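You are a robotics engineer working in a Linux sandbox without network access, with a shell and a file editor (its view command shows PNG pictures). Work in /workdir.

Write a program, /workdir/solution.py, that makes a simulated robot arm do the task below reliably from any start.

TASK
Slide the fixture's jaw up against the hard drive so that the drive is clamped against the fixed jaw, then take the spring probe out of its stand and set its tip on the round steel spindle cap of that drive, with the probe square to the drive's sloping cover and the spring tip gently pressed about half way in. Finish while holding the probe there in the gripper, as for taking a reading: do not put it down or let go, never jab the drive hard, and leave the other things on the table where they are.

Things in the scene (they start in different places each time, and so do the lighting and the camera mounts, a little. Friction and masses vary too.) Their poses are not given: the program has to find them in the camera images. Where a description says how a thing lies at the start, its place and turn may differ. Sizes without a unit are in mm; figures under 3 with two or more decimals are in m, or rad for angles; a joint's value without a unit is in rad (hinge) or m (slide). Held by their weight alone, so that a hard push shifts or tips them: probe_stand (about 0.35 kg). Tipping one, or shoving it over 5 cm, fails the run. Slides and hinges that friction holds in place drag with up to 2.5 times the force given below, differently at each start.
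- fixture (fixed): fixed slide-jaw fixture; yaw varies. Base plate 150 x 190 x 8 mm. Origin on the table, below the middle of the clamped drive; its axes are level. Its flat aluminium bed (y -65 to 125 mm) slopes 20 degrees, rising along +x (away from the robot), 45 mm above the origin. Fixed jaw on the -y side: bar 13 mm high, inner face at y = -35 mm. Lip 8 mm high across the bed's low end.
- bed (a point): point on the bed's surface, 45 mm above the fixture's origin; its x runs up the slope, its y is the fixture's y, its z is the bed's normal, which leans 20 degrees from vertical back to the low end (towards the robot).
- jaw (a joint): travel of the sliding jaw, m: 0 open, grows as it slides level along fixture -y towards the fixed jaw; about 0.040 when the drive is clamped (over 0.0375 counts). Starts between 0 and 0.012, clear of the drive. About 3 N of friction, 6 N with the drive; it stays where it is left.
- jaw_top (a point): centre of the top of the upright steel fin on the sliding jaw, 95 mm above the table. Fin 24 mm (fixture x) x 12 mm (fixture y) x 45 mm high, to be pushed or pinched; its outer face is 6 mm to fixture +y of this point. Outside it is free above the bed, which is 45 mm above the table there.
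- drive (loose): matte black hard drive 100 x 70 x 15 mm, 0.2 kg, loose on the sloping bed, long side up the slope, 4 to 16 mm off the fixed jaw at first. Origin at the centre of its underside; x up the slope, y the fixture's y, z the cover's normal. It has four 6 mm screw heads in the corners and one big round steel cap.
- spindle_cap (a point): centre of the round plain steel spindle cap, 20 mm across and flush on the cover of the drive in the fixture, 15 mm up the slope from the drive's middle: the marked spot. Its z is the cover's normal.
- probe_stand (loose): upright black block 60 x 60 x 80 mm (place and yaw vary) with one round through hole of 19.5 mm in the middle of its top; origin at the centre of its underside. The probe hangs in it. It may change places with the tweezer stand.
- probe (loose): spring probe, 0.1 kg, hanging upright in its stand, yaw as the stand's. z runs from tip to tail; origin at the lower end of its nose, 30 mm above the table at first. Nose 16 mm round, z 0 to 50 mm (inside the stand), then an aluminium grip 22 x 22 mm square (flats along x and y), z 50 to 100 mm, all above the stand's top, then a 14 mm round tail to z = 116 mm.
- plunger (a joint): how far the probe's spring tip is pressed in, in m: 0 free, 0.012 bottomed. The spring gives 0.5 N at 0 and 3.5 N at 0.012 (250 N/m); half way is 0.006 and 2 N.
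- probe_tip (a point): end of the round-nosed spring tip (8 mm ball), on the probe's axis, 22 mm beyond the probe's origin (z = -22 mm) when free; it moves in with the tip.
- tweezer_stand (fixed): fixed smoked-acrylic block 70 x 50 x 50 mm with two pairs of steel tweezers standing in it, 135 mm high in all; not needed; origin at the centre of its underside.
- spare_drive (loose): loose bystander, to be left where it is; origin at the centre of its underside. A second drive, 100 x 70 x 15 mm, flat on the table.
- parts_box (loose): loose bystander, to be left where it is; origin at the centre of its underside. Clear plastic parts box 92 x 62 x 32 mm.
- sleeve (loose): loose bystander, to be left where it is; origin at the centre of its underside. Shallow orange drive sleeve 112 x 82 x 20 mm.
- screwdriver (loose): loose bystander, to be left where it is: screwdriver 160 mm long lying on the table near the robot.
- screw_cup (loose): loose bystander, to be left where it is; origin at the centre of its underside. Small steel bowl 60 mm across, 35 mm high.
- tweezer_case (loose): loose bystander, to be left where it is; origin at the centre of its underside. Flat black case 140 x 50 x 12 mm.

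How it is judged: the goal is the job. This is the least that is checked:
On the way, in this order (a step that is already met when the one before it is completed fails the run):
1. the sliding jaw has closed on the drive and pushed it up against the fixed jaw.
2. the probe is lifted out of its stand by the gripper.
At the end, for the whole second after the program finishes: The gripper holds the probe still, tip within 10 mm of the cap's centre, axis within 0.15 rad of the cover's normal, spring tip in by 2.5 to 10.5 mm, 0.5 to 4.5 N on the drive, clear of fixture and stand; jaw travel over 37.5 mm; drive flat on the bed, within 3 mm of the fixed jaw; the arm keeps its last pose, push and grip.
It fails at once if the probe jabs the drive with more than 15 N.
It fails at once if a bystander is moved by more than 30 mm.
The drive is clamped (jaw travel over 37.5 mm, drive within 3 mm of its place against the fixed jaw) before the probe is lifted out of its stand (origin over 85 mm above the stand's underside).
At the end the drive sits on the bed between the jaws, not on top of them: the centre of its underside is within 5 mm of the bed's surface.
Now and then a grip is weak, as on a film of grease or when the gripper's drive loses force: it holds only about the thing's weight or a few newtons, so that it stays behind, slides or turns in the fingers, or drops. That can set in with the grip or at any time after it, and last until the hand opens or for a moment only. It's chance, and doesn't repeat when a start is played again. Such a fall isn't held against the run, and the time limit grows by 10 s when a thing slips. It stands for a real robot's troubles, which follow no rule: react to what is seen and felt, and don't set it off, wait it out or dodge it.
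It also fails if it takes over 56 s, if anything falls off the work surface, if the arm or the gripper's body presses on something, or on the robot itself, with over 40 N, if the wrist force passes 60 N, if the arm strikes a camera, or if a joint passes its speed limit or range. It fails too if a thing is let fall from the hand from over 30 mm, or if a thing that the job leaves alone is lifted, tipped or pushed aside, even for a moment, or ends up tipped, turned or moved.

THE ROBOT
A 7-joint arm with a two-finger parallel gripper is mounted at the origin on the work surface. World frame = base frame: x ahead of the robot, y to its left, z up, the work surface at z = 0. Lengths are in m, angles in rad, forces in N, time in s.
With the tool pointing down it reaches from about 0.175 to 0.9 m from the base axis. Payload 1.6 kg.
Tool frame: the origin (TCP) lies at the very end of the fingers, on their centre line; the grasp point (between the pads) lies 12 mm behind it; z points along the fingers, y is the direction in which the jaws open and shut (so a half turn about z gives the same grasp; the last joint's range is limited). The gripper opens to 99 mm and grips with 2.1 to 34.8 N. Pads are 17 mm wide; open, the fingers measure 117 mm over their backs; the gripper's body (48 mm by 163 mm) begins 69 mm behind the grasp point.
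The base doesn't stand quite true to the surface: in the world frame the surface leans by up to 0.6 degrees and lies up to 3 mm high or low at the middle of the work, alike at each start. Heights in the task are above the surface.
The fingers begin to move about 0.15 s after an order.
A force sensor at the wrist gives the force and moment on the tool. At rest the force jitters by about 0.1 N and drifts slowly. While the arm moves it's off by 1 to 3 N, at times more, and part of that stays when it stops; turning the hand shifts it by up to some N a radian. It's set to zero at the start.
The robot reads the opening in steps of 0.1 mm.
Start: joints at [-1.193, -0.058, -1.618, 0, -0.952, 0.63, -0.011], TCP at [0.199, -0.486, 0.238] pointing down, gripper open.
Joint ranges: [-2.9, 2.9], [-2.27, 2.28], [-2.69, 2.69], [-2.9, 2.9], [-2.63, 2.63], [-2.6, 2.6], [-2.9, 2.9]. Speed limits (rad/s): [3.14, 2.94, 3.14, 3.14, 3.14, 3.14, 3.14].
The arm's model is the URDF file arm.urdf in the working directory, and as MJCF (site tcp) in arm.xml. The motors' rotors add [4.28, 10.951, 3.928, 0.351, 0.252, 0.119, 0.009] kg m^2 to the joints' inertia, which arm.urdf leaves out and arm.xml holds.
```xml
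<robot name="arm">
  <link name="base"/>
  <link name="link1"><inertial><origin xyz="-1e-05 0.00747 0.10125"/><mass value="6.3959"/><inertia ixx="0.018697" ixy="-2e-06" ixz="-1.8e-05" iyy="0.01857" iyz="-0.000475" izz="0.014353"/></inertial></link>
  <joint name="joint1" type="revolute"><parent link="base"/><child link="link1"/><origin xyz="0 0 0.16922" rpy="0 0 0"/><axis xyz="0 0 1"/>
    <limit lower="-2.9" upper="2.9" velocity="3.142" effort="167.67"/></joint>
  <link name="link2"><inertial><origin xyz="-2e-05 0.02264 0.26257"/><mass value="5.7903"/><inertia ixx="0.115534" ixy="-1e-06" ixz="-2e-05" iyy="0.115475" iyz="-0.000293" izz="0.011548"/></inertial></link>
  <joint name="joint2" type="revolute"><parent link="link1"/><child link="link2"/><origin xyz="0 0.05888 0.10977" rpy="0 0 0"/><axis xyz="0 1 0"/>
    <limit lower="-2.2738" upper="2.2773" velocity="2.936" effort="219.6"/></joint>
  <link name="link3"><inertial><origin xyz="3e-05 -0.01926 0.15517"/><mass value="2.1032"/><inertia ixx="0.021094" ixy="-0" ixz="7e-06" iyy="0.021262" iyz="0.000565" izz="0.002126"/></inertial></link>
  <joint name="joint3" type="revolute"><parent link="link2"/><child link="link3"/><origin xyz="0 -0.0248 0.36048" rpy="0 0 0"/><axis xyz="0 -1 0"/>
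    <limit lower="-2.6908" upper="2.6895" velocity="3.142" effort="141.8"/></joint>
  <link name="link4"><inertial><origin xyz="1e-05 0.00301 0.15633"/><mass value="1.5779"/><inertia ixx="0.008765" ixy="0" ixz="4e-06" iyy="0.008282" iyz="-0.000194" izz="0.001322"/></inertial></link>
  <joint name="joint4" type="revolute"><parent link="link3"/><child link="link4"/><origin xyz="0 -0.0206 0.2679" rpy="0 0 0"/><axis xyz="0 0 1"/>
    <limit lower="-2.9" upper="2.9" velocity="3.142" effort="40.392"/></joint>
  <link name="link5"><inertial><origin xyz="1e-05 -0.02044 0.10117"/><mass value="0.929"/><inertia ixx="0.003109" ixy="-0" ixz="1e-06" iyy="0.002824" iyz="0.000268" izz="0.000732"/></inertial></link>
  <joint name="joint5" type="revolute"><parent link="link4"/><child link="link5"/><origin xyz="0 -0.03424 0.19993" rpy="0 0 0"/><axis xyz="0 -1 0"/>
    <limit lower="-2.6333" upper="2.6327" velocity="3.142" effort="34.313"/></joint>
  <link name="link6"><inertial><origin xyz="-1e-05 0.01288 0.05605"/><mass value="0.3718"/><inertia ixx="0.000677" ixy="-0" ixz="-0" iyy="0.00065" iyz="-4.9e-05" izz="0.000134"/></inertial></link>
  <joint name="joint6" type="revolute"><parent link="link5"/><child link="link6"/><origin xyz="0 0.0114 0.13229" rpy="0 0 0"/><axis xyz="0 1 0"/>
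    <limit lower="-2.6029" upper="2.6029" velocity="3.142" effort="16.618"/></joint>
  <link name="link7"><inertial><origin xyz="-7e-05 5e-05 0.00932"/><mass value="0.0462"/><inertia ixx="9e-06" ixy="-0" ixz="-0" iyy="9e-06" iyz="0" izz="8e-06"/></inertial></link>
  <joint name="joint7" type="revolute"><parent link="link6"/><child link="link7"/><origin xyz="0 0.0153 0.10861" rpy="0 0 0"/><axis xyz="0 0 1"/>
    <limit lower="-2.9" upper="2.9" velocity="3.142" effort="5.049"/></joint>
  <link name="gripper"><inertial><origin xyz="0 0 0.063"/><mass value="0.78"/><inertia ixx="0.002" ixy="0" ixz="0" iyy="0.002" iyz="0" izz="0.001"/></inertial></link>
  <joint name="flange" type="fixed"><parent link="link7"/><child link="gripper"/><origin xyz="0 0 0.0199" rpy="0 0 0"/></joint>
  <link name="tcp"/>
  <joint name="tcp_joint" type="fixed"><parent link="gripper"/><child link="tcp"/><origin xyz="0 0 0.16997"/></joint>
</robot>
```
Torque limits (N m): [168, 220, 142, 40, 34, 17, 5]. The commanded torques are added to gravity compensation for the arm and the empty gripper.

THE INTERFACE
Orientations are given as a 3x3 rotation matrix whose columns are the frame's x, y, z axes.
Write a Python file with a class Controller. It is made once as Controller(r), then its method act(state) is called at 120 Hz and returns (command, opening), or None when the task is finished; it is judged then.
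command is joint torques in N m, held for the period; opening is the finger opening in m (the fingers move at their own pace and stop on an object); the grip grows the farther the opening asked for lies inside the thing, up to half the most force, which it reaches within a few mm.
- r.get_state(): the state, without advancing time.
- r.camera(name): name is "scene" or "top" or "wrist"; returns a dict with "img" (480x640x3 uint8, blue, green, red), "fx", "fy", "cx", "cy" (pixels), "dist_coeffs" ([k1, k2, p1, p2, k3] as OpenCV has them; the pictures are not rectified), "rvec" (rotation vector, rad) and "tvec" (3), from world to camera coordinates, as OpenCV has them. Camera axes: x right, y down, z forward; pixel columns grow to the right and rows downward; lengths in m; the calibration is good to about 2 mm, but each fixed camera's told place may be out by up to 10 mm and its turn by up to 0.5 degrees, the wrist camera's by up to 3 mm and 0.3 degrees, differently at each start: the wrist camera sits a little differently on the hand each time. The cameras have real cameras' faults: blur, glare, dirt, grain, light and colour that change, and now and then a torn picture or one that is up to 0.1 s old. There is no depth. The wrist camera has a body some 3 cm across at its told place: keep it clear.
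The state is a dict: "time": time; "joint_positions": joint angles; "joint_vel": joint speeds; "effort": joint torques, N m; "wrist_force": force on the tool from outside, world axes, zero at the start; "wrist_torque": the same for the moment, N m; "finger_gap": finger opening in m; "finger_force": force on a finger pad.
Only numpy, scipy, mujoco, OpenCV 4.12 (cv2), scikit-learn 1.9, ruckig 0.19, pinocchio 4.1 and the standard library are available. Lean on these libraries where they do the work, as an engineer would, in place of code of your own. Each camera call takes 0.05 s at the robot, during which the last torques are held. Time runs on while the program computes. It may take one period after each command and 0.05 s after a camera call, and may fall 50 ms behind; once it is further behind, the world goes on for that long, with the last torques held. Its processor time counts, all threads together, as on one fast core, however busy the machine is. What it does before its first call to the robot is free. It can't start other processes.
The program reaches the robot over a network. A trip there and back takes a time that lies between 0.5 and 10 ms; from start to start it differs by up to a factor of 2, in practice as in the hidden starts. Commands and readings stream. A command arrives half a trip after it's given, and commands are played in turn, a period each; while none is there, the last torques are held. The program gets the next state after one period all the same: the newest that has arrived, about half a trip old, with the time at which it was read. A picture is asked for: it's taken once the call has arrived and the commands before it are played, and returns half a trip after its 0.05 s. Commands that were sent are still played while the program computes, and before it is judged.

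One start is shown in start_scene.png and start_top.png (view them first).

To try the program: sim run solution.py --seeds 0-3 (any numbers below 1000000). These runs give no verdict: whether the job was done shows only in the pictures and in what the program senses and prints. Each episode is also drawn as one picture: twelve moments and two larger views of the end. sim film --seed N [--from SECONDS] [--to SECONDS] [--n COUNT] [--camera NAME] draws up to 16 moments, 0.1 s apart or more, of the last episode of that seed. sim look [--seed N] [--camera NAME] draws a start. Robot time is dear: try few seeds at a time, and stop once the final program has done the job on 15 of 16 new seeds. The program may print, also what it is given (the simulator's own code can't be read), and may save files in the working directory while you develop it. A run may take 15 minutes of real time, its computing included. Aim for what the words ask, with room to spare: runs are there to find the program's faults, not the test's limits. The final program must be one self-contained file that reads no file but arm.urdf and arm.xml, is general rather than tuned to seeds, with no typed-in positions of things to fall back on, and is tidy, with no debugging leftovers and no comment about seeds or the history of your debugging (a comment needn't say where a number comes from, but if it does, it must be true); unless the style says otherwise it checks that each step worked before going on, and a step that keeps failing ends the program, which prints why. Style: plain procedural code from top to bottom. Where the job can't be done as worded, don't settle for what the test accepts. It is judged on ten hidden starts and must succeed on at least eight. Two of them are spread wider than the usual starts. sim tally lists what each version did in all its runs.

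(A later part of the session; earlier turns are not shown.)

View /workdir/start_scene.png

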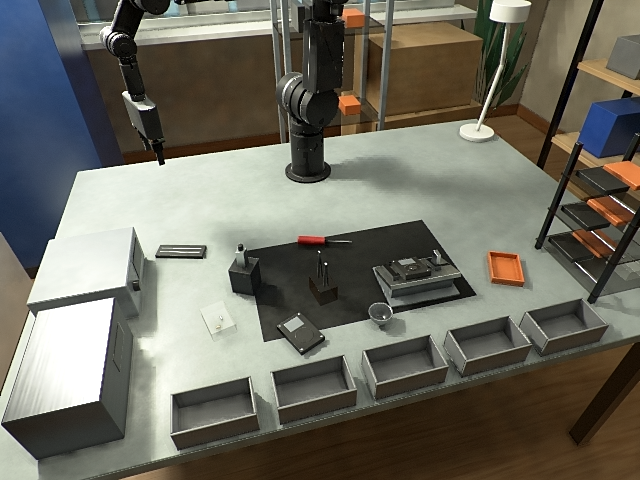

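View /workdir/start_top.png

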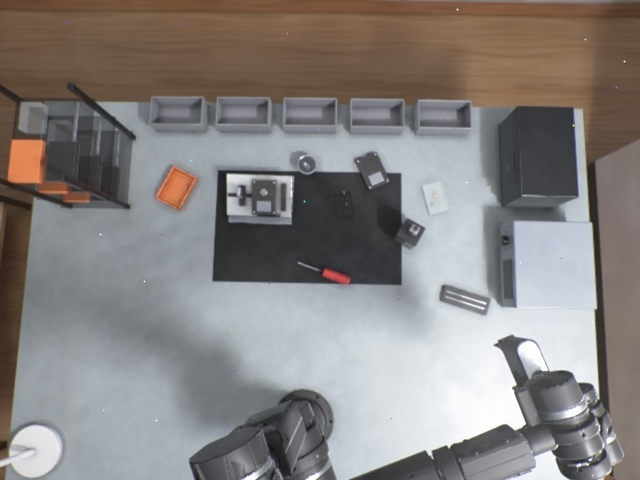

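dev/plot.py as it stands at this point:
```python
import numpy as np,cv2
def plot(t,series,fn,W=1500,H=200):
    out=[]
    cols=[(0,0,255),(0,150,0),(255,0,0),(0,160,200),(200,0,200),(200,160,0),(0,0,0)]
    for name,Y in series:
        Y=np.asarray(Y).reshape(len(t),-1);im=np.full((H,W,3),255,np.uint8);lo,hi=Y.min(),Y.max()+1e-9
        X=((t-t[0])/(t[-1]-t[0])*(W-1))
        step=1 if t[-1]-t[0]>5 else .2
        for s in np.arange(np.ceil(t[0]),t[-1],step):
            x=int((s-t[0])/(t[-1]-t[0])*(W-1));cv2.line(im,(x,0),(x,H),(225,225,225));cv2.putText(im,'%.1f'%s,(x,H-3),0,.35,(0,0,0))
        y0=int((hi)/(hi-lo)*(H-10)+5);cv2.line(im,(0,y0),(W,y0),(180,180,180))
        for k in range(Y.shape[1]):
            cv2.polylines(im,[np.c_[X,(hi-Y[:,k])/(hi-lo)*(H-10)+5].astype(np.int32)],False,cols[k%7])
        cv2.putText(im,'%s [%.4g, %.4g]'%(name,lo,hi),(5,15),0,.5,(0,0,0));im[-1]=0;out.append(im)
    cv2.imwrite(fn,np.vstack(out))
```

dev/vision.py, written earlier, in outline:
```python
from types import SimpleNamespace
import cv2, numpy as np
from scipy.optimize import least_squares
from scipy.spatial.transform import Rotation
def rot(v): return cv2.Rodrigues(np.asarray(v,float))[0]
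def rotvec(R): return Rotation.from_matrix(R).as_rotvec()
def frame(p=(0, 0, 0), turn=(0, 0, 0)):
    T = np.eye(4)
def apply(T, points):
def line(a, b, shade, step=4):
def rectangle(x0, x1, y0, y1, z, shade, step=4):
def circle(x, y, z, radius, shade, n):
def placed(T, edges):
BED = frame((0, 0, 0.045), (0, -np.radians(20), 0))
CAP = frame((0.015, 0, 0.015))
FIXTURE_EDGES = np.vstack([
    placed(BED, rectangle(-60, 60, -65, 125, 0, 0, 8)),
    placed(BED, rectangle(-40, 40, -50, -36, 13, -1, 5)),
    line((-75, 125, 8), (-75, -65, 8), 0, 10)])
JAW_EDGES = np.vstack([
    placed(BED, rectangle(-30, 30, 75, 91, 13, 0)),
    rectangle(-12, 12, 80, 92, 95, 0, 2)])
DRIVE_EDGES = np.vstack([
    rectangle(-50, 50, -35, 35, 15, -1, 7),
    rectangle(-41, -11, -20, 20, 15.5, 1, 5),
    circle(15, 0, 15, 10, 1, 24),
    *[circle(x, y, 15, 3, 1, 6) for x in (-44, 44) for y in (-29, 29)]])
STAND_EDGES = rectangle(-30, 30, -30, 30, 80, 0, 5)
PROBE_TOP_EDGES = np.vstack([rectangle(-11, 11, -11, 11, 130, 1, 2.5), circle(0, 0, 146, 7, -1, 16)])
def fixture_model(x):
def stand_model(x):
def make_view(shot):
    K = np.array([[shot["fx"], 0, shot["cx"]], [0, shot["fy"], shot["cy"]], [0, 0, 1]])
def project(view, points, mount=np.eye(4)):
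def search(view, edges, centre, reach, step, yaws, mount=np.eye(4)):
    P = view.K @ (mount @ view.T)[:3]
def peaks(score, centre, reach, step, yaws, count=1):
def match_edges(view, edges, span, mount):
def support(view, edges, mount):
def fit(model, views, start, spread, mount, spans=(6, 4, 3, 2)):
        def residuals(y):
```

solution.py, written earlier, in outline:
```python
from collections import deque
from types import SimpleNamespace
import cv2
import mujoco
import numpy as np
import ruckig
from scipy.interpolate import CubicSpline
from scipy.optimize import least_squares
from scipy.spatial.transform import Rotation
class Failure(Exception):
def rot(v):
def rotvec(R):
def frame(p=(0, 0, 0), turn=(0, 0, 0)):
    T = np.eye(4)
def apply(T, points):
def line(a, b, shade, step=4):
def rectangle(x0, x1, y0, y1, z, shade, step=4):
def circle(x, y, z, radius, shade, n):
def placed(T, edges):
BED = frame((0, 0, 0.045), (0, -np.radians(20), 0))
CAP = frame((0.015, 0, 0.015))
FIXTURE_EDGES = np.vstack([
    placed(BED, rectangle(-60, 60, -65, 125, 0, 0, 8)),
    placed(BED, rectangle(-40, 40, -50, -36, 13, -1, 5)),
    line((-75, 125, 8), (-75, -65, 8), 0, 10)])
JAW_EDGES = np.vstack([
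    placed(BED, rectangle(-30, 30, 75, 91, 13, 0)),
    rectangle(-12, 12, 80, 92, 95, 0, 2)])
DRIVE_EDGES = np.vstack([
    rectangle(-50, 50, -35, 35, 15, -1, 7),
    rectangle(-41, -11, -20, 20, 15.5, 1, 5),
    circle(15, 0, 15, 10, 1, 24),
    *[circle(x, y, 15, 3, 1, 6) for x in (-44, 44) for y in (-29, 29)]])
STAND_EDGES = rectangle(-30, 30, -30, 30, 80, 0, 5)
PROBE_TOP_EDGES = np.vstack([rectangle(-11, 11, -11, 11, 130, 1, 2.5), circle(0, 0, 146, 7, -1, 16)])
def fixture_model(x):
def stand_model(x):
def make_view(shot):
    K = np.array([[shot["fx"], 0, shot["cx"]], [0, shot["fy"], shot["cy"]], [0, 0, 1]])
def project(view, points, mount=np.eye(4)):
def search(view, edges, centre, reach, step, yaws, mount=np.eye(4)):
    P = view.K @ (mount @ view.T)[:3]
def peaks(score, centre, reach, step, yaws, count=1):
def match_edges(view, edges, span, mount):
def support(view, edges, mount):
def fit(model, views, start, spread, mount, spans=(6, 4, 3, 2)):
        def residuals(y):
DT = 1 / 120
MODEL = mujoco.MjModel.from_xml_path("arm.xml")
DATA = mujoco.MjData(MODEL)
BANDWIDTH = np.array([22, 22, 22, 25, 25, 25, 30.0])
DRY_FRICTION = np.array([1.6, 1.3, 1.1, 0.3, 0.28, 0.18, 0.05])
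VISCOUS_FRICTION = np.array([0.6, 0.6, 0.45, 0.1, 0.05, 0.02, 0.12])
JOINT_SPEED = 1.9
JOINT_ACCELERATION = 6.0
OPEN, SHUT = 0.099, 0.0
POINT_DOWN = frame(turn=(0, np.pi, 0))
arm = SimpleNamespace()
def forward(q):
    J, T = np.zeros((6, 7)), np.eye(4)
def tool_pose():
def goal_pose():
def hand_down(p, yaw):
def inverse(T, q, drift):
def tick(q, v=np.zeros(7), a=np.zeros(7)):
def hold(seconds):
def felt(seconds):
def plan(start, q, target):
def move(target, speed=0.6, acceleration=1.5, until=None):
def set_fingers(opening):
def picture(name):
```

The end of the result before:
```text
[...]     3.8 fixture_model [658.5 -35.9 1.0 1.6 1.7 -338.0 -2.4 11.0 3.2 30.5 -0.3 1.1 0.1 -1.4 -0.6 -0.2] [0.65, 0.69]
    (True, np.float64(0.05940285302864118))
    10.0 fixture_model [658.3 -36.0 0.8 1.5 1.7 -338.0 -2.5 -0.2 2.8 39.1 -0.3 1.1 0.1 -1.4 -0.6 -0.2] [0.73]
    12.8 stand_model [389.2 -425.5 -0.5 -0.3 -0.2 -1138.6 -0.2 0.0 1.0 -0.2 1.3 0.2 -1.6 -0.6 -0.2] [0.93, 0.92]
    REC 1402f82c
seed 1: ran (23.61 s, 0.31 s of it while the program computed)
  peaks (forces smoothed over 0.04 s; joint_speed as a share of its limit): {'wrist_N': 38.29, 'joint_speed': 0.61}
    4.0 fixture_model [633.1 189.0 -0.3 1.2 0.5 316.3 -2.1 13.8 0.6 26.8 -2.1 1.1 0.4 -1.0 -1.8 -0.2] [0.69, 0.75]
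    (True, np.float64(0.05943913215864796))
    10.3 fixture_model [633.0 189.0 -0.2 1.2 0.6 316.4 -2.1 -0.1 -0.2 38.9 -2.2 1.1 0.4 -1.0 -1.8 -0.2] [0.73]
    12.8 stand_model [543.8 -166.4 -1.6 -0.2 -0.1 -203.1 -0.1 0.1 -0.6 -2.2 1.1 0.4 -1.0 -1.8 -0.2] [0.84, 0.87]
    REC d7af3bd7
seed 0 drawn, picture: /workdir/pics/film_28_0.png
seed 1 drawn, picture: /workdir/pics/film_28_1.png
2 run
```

```bash
cd /workdir; cat > dev/show.py <<'E'
import pickle,sys,numpy as np,cv2
sys.path[:0]=['dev','.']
from plot import plot
import solution as S
from vision import draw
R=pickle.load(open('data/s%s.pkl'%sys.argv[1],'rb'))
L=np.array(R['log'])
if len(sys.argv)>2: L=L[(L[:,0]>float(sys.argv[2]))&(L[:,0]<float(sys.argv[3]))]
P=np.array([S.forward(q)[0][:3,3] for q in L[:,8:15]]);G=np.array([S.forward(q)[0][:3,3] for q in L[:,1:8]])
Ft=np.array([S.forward(l[8:15])[0][:3,:3].T@l[15:18] for l in L])
plot(L[:,0],[('p',P-P[0]),('err',P-G),('F',L[:,15:18]),('Ftool z',Ft[:,2]),('M',L[:,18:21]),('gap',L[:,21]),('ff',L[:,22])],'m2.png',H=170)
out=[]
for i,(shot,t,T) in enumerate(R['views']):
    f=[f for f in R['fits'] if i in f[1]]
    if f: im=cv2.resize(draw(S.make_view(shot),f[-1][4],f[-1][5]),(640,480),interpolation=cv2.INTER_AREA)
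    elif i>4: im=shot['img'].copy()
    else: continue
    cv2.putText(im,'%d %.1f'%(i,t),(5,20),0,.6,(0,255,255),2);out.append(im)
out=out[-12:]
while len(out)%3: out.append(out[0]*0)
cv2.imwrite('m.png',np.vstack([np.hstack(out[i:i+3]) for i in range(0,len(out),3)]))
E
python3 dev/show.py 0
```

View /workdir/m.png

View /workdir/m2.png

View /workdir/pics/film_28_1.png

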